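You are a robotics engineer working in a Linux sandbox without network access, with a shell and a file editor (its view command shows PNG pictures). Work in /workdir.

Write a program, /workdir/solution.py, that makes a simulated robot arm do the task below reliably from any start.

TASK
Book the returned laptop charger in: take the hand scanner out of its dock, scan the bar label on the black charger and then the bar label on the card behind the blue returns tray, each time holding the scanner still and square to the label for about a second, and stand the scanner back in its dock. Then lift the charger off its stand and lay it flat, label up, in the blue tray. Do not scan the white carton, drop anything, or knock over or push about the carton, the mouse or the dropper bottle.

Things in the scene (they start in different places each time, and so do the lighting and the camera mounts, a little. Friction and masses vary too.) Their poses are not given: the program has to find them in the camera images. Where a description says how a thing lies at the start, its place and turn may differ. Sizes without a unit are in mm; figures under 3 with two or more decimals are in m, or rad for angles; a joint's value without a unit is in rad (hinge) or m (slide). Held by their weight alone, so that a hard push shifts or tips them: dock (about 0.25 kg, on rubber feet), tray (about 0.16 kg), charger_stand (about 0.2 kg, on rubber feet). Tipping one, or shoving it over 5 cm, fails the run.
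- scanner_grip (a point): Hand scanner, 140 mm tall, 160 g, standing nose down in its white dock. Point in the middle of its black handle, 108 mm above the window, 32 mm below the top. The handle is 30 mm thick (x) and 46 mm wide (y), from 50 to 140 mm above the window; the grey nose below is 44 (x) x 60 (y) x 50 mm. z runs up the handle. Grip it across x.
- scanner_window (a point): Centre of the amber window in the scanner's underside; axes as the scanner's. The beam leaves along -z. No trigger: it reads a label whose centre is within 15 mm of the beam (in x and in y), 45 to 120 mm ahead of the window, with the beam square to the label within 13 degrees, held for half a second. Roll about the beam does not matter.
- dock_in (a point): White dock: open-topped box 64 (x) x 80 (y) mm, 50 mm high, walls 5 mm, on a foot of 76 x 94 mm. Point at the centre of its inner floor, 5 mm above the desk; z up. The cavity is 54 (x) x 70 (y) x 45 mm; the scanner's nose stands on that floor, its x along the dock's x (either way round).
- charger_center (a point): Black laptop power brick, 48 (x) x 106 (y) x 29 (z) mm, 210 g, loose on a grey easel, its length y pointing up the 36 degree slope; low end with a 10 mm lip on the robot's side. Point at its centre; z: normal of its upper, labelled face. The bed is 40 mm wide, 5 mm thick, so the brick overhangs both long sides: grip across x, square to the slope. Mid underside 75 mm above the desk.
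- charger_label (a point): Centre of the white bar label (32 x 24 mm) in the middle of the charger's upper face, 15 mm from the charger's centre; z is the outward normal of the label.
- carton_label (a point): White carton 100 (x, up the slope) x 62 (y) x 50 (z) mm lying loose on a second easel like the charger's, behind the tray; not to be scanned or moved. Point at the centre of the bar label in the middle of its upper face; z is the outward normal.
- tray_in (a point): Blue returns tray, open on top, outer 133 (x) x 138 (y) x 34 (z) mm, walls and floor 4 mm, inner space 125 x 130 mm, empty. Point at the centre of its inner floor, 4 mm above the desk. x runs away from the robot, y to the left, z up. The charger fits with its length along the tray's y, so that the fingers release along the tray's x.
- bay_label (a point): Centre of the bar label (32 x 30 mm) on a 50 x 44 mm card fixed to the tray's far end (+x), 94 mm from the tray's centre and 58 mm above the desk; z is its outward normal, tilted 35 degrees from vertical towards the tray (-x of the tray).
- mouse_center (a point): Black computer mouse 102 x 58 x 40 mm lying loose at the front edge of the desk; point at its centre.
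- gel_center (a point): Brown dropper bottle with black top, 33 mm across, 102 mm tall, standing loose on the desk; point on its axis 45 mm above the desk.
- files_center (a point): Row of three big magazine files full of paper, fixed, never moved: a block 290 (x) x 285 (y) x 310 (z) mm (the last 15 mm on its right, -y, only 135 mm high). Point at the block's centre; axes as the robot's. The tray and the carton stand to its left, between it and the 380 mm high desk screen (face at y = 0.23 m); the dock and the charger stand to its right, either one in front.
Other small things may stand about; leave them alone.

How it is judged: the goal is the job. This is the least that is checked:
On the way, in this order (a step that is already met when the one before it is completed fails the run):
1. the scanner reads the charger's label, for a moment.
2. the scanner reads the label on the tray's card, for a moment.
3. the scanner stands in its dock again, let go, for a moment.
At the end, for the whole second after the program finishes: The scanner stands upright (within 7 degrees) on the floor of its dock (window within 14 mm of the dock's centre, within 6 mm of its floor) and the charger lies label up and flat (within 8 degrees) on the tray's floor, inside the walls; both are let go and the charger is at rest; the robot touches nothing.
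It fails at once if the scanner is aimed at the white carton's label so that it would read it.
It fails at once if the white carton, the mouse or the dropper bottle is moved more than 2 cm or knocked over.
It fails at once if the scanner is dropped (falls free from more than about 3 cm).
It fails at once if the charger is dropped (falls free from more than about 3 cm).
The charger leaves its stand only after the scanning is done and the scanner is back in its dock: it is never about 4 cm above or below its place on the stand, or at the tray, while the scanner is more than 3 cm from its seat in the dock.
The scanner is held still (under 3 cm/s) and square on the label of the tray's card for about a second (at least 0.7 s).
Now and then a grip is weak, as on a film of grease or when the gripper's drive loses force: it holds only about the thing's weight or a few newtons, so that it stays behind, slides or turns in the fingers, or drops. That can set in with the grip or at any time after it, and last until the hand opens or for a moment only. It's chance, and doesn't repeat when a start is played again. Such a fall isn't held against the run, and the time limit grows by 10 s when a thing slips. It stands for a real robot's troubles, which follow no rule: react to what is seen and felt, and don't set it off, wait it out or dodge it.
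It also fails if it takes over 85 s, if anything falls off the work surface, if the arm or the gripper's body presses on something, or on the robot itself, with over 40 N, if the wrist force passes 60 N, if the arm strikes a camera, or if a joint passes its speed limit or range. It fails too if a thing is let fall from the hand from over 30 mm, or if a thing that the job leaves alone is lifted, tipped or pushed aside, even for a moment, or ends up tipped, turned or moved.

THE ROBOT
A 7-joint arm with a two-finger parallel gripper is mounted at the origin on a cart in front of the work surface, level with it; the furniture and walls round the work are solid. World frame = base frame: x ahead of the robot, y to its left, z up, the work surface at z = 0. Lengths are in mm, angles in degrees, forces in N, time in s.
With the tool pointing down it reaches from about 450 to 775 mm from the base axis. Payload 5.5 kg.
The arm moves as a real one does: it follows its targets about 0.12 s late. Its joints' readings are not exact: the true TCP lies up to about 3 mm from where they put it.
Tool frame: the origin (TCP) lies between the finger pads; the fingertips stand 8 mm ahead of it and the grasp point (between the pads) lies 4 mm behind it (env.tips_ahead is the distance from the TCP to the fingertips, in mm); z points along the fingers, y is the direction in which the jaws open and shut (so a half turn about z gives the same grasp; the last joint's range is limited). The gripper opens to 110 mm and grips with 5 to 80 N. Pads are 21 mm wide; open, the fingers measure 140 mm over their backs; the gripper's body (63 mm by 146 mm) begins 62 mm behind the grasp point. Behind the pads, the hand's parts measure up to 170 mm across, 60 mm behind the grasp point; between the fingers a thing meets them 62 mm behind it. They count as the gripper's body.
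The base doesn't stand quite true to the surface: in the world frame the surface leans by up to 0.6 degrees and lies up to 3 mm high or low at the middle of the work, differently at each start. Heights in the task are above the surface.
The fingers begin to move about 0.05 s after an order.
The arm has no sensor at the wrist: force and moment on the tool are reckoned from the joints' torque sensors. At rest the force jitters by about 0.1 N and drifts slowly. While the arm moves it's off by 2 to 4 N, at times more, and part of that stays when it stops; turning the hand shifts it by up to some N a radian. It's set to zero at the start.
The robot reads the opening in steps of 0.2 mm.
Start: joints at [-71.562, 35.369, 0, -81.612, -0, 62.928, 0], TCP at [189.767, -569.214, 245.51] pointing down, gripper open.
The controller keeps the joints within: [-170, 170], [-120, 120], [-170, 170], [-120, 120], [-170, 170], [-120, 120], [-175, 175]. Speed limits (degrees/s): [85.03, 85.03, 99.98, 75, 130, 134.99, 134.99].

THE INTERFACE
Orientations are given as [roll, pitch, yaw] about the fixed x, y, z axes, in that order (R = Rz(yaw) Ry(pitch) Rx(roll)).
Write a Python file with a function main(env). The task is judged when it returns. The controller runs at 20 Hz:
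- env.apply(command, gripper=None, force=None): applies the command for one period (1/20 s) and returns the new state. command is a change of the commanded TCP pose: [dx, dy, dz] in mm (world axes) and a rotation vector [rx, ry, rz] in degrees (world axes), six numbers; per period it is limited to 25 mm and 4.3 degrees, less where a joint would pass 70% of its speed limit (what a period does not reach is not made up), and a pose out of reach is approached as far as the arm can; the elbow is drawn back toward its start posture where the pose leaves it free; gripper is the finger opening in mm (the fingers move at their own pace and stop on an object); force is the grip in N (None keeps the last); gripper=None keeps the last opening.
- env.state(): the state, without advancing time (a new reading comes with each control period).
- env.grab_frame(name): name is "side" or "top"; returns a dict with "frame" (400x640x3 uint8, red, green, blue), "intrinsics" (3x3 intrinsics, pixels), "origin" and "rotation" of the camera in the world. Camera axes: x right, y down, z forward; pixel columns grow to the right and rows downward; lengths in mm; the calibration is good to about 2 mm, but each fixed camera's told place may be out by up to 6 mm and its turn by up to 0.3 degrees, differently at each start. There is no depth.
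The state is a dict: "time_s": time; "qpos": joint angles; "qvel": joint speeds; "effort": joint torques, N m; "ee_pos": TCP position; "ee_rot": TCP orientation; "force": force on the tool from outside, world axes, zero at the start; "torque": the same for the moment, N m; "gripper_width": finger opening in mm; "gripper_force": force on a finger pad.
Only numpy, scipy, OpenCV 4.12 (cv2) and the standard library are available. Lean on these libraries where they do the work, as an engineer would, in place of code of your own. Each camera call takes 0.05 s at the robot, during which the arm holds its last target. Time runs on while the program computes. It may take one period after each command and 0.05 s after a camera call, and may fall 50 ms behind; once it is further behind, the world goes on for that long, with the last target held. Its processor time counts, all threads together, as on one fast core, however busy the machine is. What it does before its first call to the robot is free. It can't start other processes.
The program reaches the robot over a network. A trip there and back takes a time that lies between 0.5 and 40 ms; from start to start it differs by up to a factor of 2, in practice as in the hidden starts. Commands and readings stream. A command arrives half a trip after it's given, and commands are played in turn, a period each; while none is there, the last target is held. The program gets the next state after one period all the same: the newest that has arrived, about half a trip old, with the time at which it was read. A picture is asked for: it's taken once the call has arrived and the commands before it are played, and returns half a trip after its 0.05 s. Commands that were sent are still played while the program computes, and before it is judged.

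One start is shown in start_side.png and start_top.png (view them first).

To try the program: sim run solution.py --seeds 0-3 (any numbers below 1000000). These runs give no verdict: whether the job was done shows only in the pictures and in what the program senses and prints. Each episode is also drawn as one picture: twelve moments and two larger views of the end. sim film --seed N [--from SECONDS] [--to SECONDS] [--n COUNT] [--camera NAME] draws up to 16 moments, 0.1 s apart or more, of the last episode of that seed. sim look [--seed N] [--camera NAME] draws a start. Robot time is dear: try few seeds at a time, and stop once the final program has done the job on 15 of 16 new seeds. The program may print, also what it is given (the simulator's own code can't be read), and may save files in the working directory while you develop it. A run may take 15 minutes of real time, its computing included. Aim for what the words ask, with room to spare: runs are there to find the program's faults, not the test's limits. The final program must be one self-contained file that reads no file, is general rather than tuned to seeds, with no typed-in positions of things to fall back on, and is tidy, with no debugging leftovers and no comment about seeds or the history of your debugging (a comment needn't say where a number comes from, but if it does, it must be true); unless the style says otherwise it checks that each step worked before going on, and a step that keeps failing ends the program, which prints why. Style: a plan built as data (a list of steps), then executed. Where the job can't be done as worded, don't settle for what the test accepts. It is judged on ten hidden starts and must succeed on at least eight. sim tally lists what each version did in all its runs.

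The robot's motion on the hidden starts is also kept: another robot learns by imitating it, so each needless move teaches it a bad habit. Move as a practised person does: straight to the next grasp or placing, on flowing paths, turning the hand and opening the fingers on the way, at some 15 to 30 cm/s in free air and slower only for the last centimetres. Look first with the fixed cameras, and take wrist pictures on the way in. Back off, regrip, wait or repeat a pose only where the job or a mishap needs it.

View /workdir/start_side.png

View /workdir/start_top.png

```bash
cd /workdir; ls -la; sim --help; sim run --help; sim look --help; sim film --help; python3 -V; nproc
```

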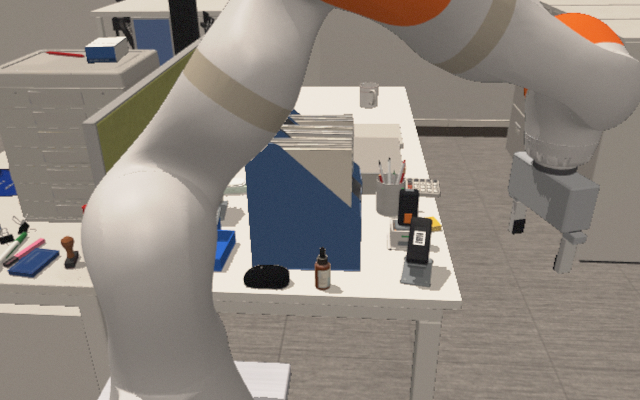

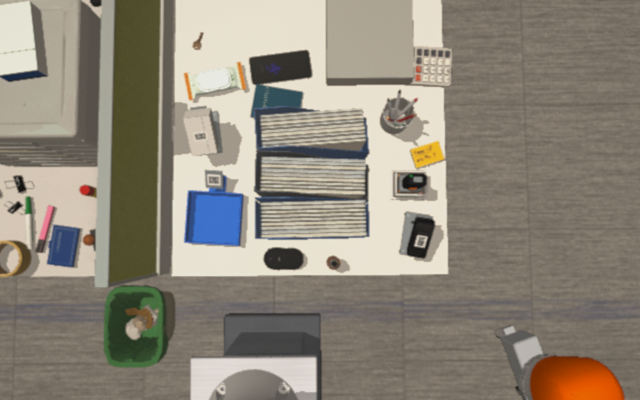

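```text
total 696
drwxr-xr-x  3 agent agent   4096 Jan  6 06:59 .
drwxr-xr-x 23 root  root    4096 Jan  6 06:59 ..
drwxr-xr-x  2 agent agent   4096 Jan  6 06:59 pics
-rw-r--r--  1 agent agent 372264 Jan  1  1970 start_side.png
-rw-r--r--  1 agent agent 324279 Jan  1  1970 start_top.png
usage: sim [-h] {run,look,film,tally} ...

positional arguments:
  {run,look,film,tally}

options:
  -h, --help            show this help message and exit
usage: sim run [-h] [--seeds SEEDS] [--film] program

positional arguments:
  program

options:
  -h, --help     show this help message and exit
  --seeds SEEDS
  --film
usage: sim look [-h] [--seed SEED] [--camera CAMERA]

options:
  -h, --help       show this help message and exit
  --seed SEED
  --camera CAMERA
usage: sim film [-h] [--seed SEED] [--from START] [--to STOP] [--n N]
                [--camera CAMERA]

options:
  -h, --help       show this help message and exit
  --seed SEED
  --from START
  --to STOP
  --n N
  --camera CAMERA
Python 3.13.15
4
```

```bash
cd /workdir; mkdir -p d; cat > cap.py <<'E'
import numpy as np, pickle, time, os
def main(env):
    s=env.state(); 
    out={n:env.grab_frame(n) for n in ("side","top")}
    out['s']=s
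    i=len(os.listdir('d'))
    pickle.dump(out,open(f'd/c{i:03d}.pkl','wb'))
    np.set_printoptions(precision=3,suppress=True)
    print(i,s,env.tips_ahead,[a for a in dir(env) if a[0]!='_'])
    for n in ("side","top"): print({k:v for k,v in out[n].items() if k!='frame'})
E
time sim run cap.py --seeds 0-1; ls pics d; sim tally; sim look --seed 2; python3 -c "import matplotlib, PIL"
```

```text
seed 0: ran (1.42 s)
  peaks (forces smoothed over 0.04 s; joint_speed as a share of its limit): {'wrist_N': 0.04, 'joint_speed': 0.0}
  printed:
    1 {'time_s': 0.0, 'qpos': array([-71.563,  35.369,   0.001, -81.612,  -0.   ,  62.927,   0.001]), 'qvel': array([-0.049, -0.001, -0.039,  0.023,  0.025,  0.078, -0.009]), 'effort': array([ -0.109, -60.048,  -0.542,  24.76 ,  -0.646,  -0.004,   0.023]), 'ee_pos': array([ 189.771, -569.218,  245.513]), 'ee_rot': array([180.   ,   0.092, 108.437]), 'force': array([0., 0., 0.]), 'torque': array([-0.003, -0.002, -0.004]), 'gripper_force': 0.0, 'gripper_width': 110.594} 8.0 ['Unreachable', 'apply', 'grab_frame', 'state', 'tips_ahead']
    {'intrinsics': array([[553.949,   0.   , 308.156],
           [  0.   , 553.949, 196.214],
           [  0.   ,   0.   ,   1.   ]]), 'origin': array([-641.605, -256.17 ,  698.893]), 'rotation': array([-116.114,    1.425,  -86.031])}
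    {'intrinsics': array([[550.116,   0.   , 314.207],
           [  0.   , 550.116, 195.61 ],
           [  0.   ,   0.   ,   1.   ]]), 'origin': array([ 472.117, -134.418, 1430.474]), 'rotation': array([-176.045,    0.228,  -89.846])}
seed 1: ran (1.41 s)
  peaks (forces smoothed over 0.04 s; joint_speed as a share of its limit): {'wrist_N': 0.03, 'joint_speed': 0.0}
  printed:
    0 {'time_s': 0.0, 'qpos': array([-71.562,  35.369,   0.   , -81.612,   0.   ,  62.928,  -0.   ]), 'qvel': array([-0.031, -0.005,  0.04 ,  0.036,  0.025,  0.035,  0.019]), 'effort': array([  0.475, -60.129,  -0.248,  24.737,  -0.594,   0.017,   0.023]), 'ee_pos': array([ 189.767, -569.21 ,  245.507]), 'ee_rot': array([180.   ,   0.091, 108.438]), 'force': array([0., 0., 0.]), 'torque': array([ 0.004, -0.01 ,  0.003]), 'gripper_force': 0.0, 'gripper_width': 110.594} 8.0 ['Unreachable', 'apply', 'grab_frame', 'state', 'tips_ahead']
    {'intrinsics': array([[553.949,   0.   , 308.156],
           [  0.   , 553.949, 196.214],
           [  0.   ,   0.   ,   1.   ]]), 'origin': array([-618.139, -246.89 ,  729.465]), 'rotation': array([-118.32 ,    0.433,  -86.366])}
    {'intrinsics': array([[550.116,   0.   , 314.207],
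           [  0.   , 550.116, 195.61 ],
           [  0.   ,   0.   ,   1.   ]]), 'origin': array([ 483.432, -136.367, 1423.71 ]), 'rotation': array([-177.913,   -0.368,  -91.103])}
2 run
d:
c000.pkl
c001.pkl

pics:
version 1, cap.py: 2 runs, on seeds 0-1; peak wrist force 0 N, highest fall 0 mm, largest shift of a thing to be left alone 0 mm
The program as it stands hasn't run.
picture: /workdir/pics/look_1.png

real	0m8.178s
user	0m0.035s
sys	0m0.012s
Traceback (most recent call last):
  File "<string>", line 1, in <module>
    import matplotlib, PIL
ModuleNotFoundError: No module named 'matplotlib'
```

```bash
cd /workdir; rm d/*; cat > cap.py <<'E'
import numpy as np, pickle
def main(env):
    out={n:env.grab_frame(n) for n in ("side","top")}
    out['s']=env.state()
    pickle.dump(out,open('d/c%d.pkl'%int(abs(out['top']['origin'][0])*1000),'wb'))
    print(int(abs(out['top']['origin'][0])*1000))
E
sim run cap.py --seeds 0-7 | tee log; python3 - <<'E'
import re,os
t=open('log').read()
for s,i in re.findall(r'seed (\d+):.*?printed:\s+(\d+)',t,re.S): os.rename(f'd/c{i}.pkl',f'd/s{s}.pkl')
E
cat > mont.py <<'E'
import pickle,cv2,numpy as np
T=[];S=[]
for s in range(8):
    d=pickle.load(open(f'd/s{s}.pkl','rb'))
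    T.append(cv2.resize(d['top']['frame'][60:300,150:480,::-1],None,fx=1.5,fy=1.5,interpolation=cv2.INTER_CUBIC))
    S.append(cv2.resize(d['side']['frame'][100:340,170:500,::-1],None,fx=1.5,fy=1.5,interpolation=cv2.INTER_CUBIC))
for n,L in (('t',T),('s',S)): cv2.imwrite(n+'.png',np.vstack([np.hstack(L[:4]),np.hstack(L[4:])]))
E
python3 mont.py
```

View /workdir/t.png

View /workdir/s.png

```text
seed 0: ran (1.42 s)
  peaks (forces smoothed over 0.04 s; joint_speed as a share of its limit): {'wrist_N': 0.04, 'joint_speed': 0.0}
  printed:
    472117
seed 1: ran (1.41 s)
  peaks (forces smoothed over 0.04 s; joint_speed as a share of its limit): {'wrist_N': 0.03, 'joint_speed': 0.0}
  printed:
    483432
seed 2: ran (1.41 s)
  peaks (forces smoothed over 0.04 s; joint_speed as a share of its limit): {'wrist_N': 0.02, 'joint_speed': 0.0}
  printed:
    455363
seed 3: ran (1.41 s)
  peaks (forces smoothed over 0.04 s; joint_speed as a share of its limit): {'wrist_N': 0.03, 'joint_speed': 0.0}
  printed:
    458819
seed 4: ran (1.41 s)
  peaks (forces smoothed over 0.04 s; joint_speed as a share of its limit): {'wrist_N': 0.03, 'joint_speed': 0.0}
  printed:
    482183
seed 5: ran (1.42 s)
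  peaks (forces smoothed over 0.04 s; joint_speed as a share of its limit): {'wrist_N': 0.03, 'joint_speed': 0.0}
  printed:
    448525
seed 6: ran (1.41 s)
  peaks (forces smoothed over 0.04 s; joint_speed as a share of its limit): {'wrist_N': 0.04, 'joint_speed': 0.0}
  printed:
    466387
seed 7: ran (1.41 s)
  peaks (forces smoothed over 0.04 s; joint_speed as a share of its limit): {'wrist_N': 0.02, 'joint_speed': 0.0}
  printed:
    466309
8 run
```

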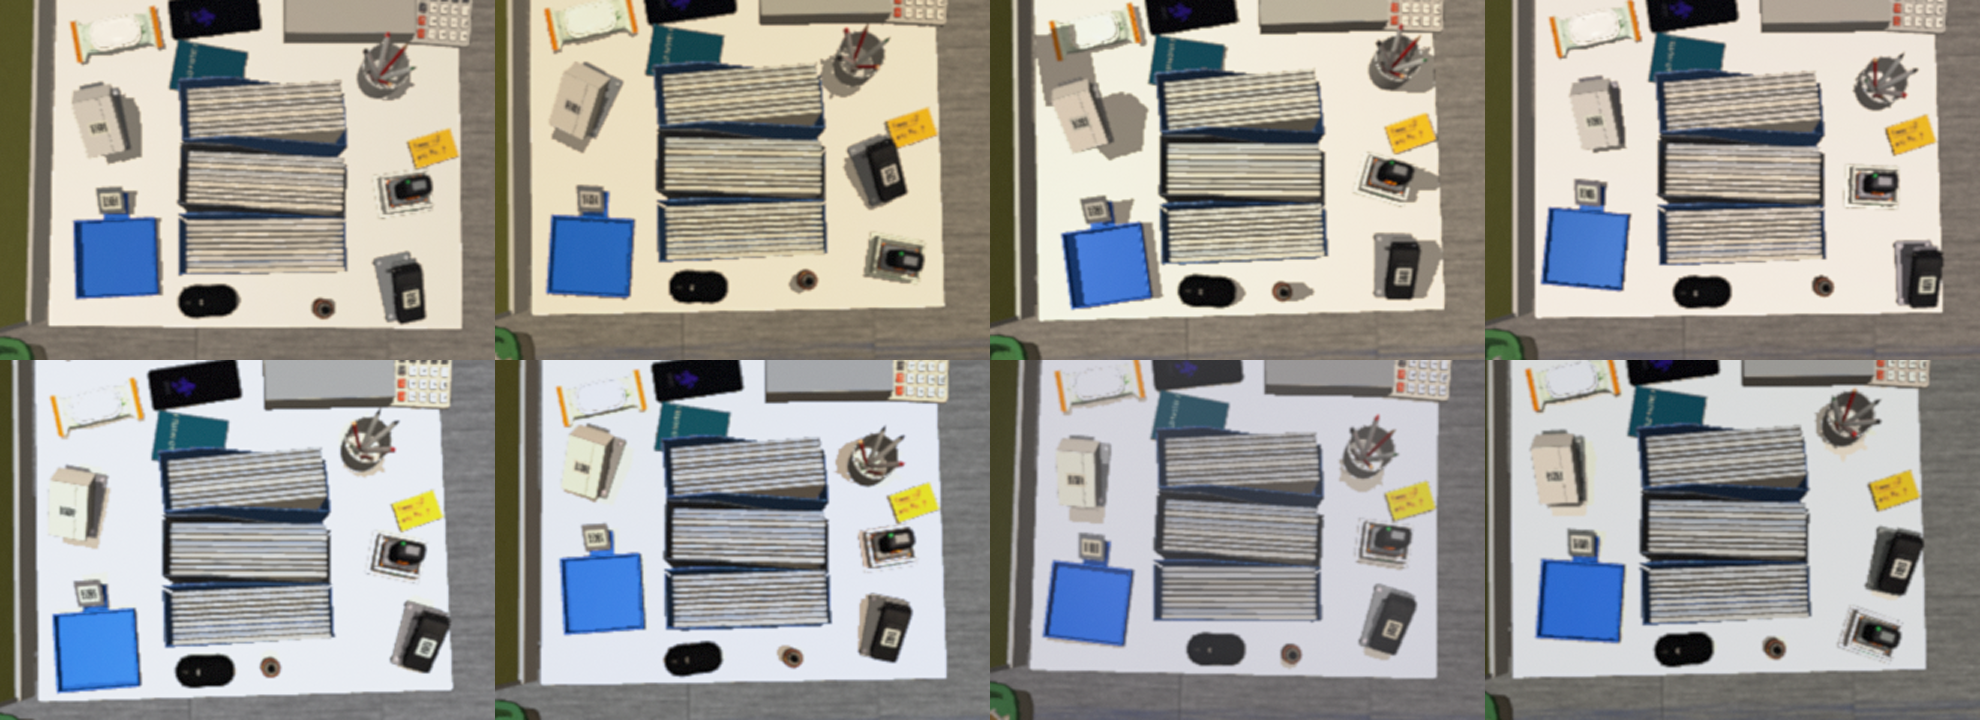

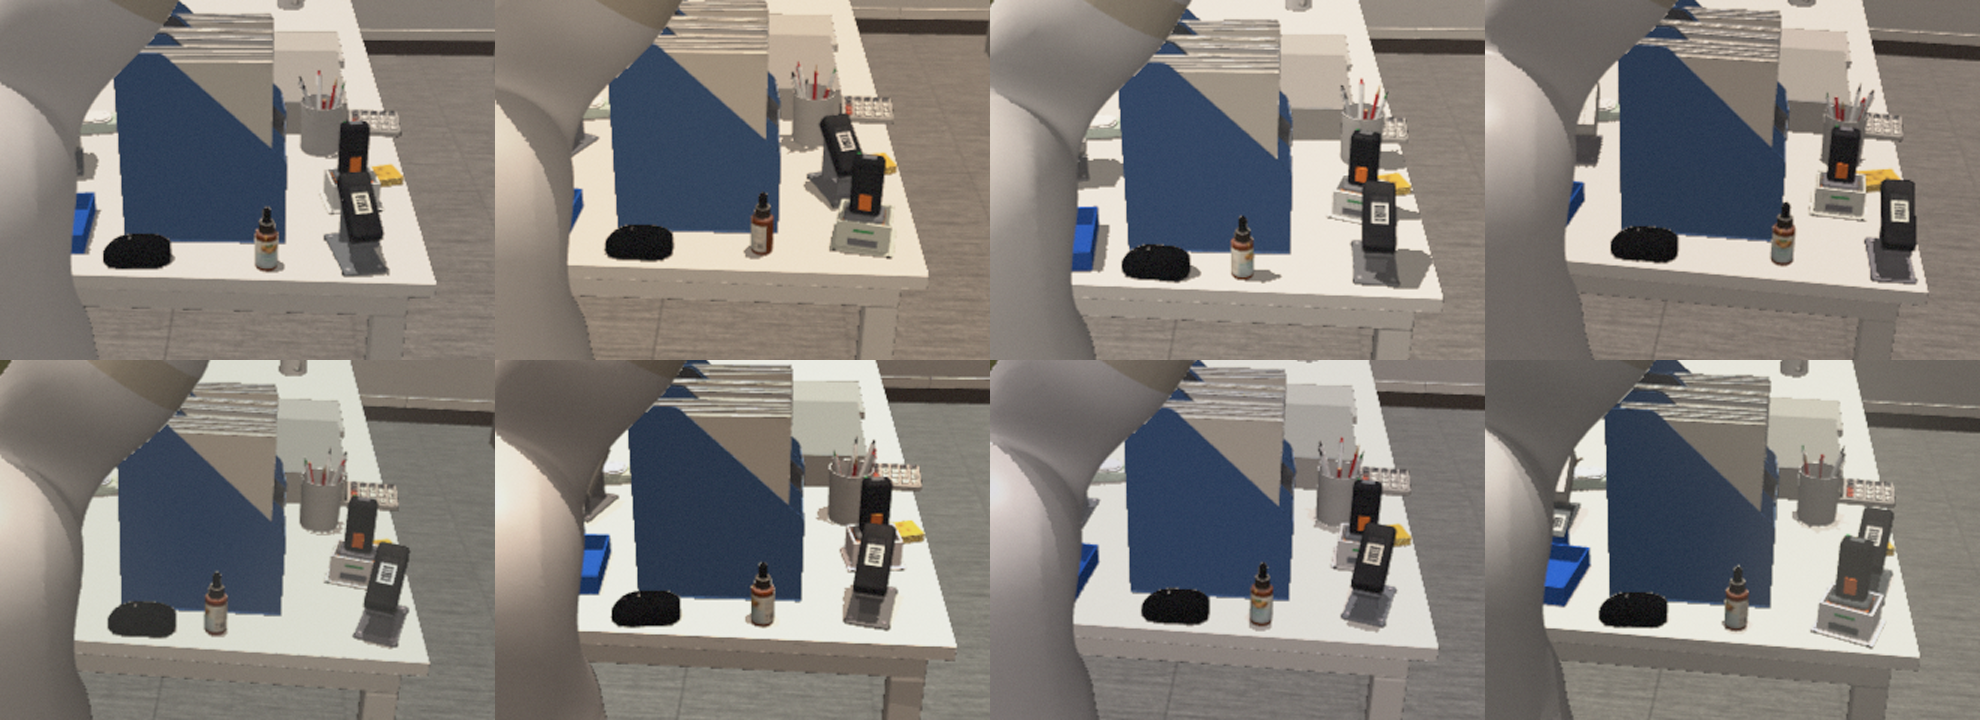

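```bash
cd /workdir; cat > util.py <<'E'
import pickle,cv2,numpy as np
from scipy.spatial.transform import Rotation as Rot
np.set_printoptions(precision=2,suppress=True,linewidth=170)
def load(s): return pickle.load(open(f'd/s{s}.pkl','rb'))
def proj(c,P):
    R=Rot.from_euler('xyz',c['rotation'],degrees=True).as_matrix()
    p=(np.asarray(P,float)-c['origin'])@R@c['intrinsics'].T
    return p[...,:2]/p[...,2:]
def back(c,uv,z):
    R=Rot.from_euler('xyz',c['rotation'],degrees=True).as_matrix()
    d=R@np.linalg.solve(c['intrinsics'],[*uv,1]); return c['origin']+d*(z-c['origin'][2])/d[2]
def crop(c,P,w,h,k,interp=cv2.INTER_NEAREST):
    u,v=proj(c,P).astype(int)
    return cv2.resize(c['frame'][v-h//2:v+h//2,u-w//2:u+w//2,::-1],None,fx=k,fy=k,interpolation=interp)
E
python3 - <<'E'
from util import *
D=[load(s) for s in range(8)]
for n in('top','side'):
    L=[crop(d[n],[570,-400,60],80,120,6) for d in D]
    cv2.imwrite(n[0]+'.png',np.vstack([np.hstack(L[:4]),np.hstack(L[4:])]))
L=[crop(d['top'],[540,120,20],80,100,6) for d in D]
cv2.imwrite('y.png',np.vstack([np.hstack(L[:4]),np.hstack(L[4:])]))
for d in D: print(d['top']['origin'],d['top']['rotation'],d['side']['origin'],d['side']['rotation'])
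E
```

View /workdir/t.png

View /workdir/s.png

View /workdir/y.png

```text
[ 472.12 -134.42 1430.47] [-176.04    0.23  -89.85] [-641.61 -256.17  698.89] [-116.11    1.43  -86.03]
[ 483.43 -136.37 1423.71] [-177.91   -0.37  -91.1 ] [-618.14 -246.89  729.47] [-118.32    0.43  -86.37]
[ 455.36 -154.74 1451.29] [-176.1     0.68  -91.68] [-620.32 -257.29  711.48] [-115.97    1.66  -84.68]
[ 458.82 -149.26 1443.78] [-176.43    0.35  -90.71] [-649.1  -256.82  697.02] [-116.1    -1.61  -83.51]
[ 482.18 -136.43 1423.23] [-176.23   -0.47  -91.88] [-630.86 -244.74  730.5 ] [-116.73   -1.21  -85.36]
[ 448.53 -151.21 1448.98] [-175.58    0.36  -91.14] [-613.06 -263.54  704.04] [-116.89    1.69  -84.19]
[ 466.39 -160.01 1453.77] [-176.73    0.28  -88.63] [-633.7  -258.6   731.52] [-117.28   -0.02  -83.84]
[ 466.31 -139.76 1421.04] [-176.8    -1.05  -90.91] [-643.15 -276.89  685.64] [-115.2    -0.71  -83.51]
```

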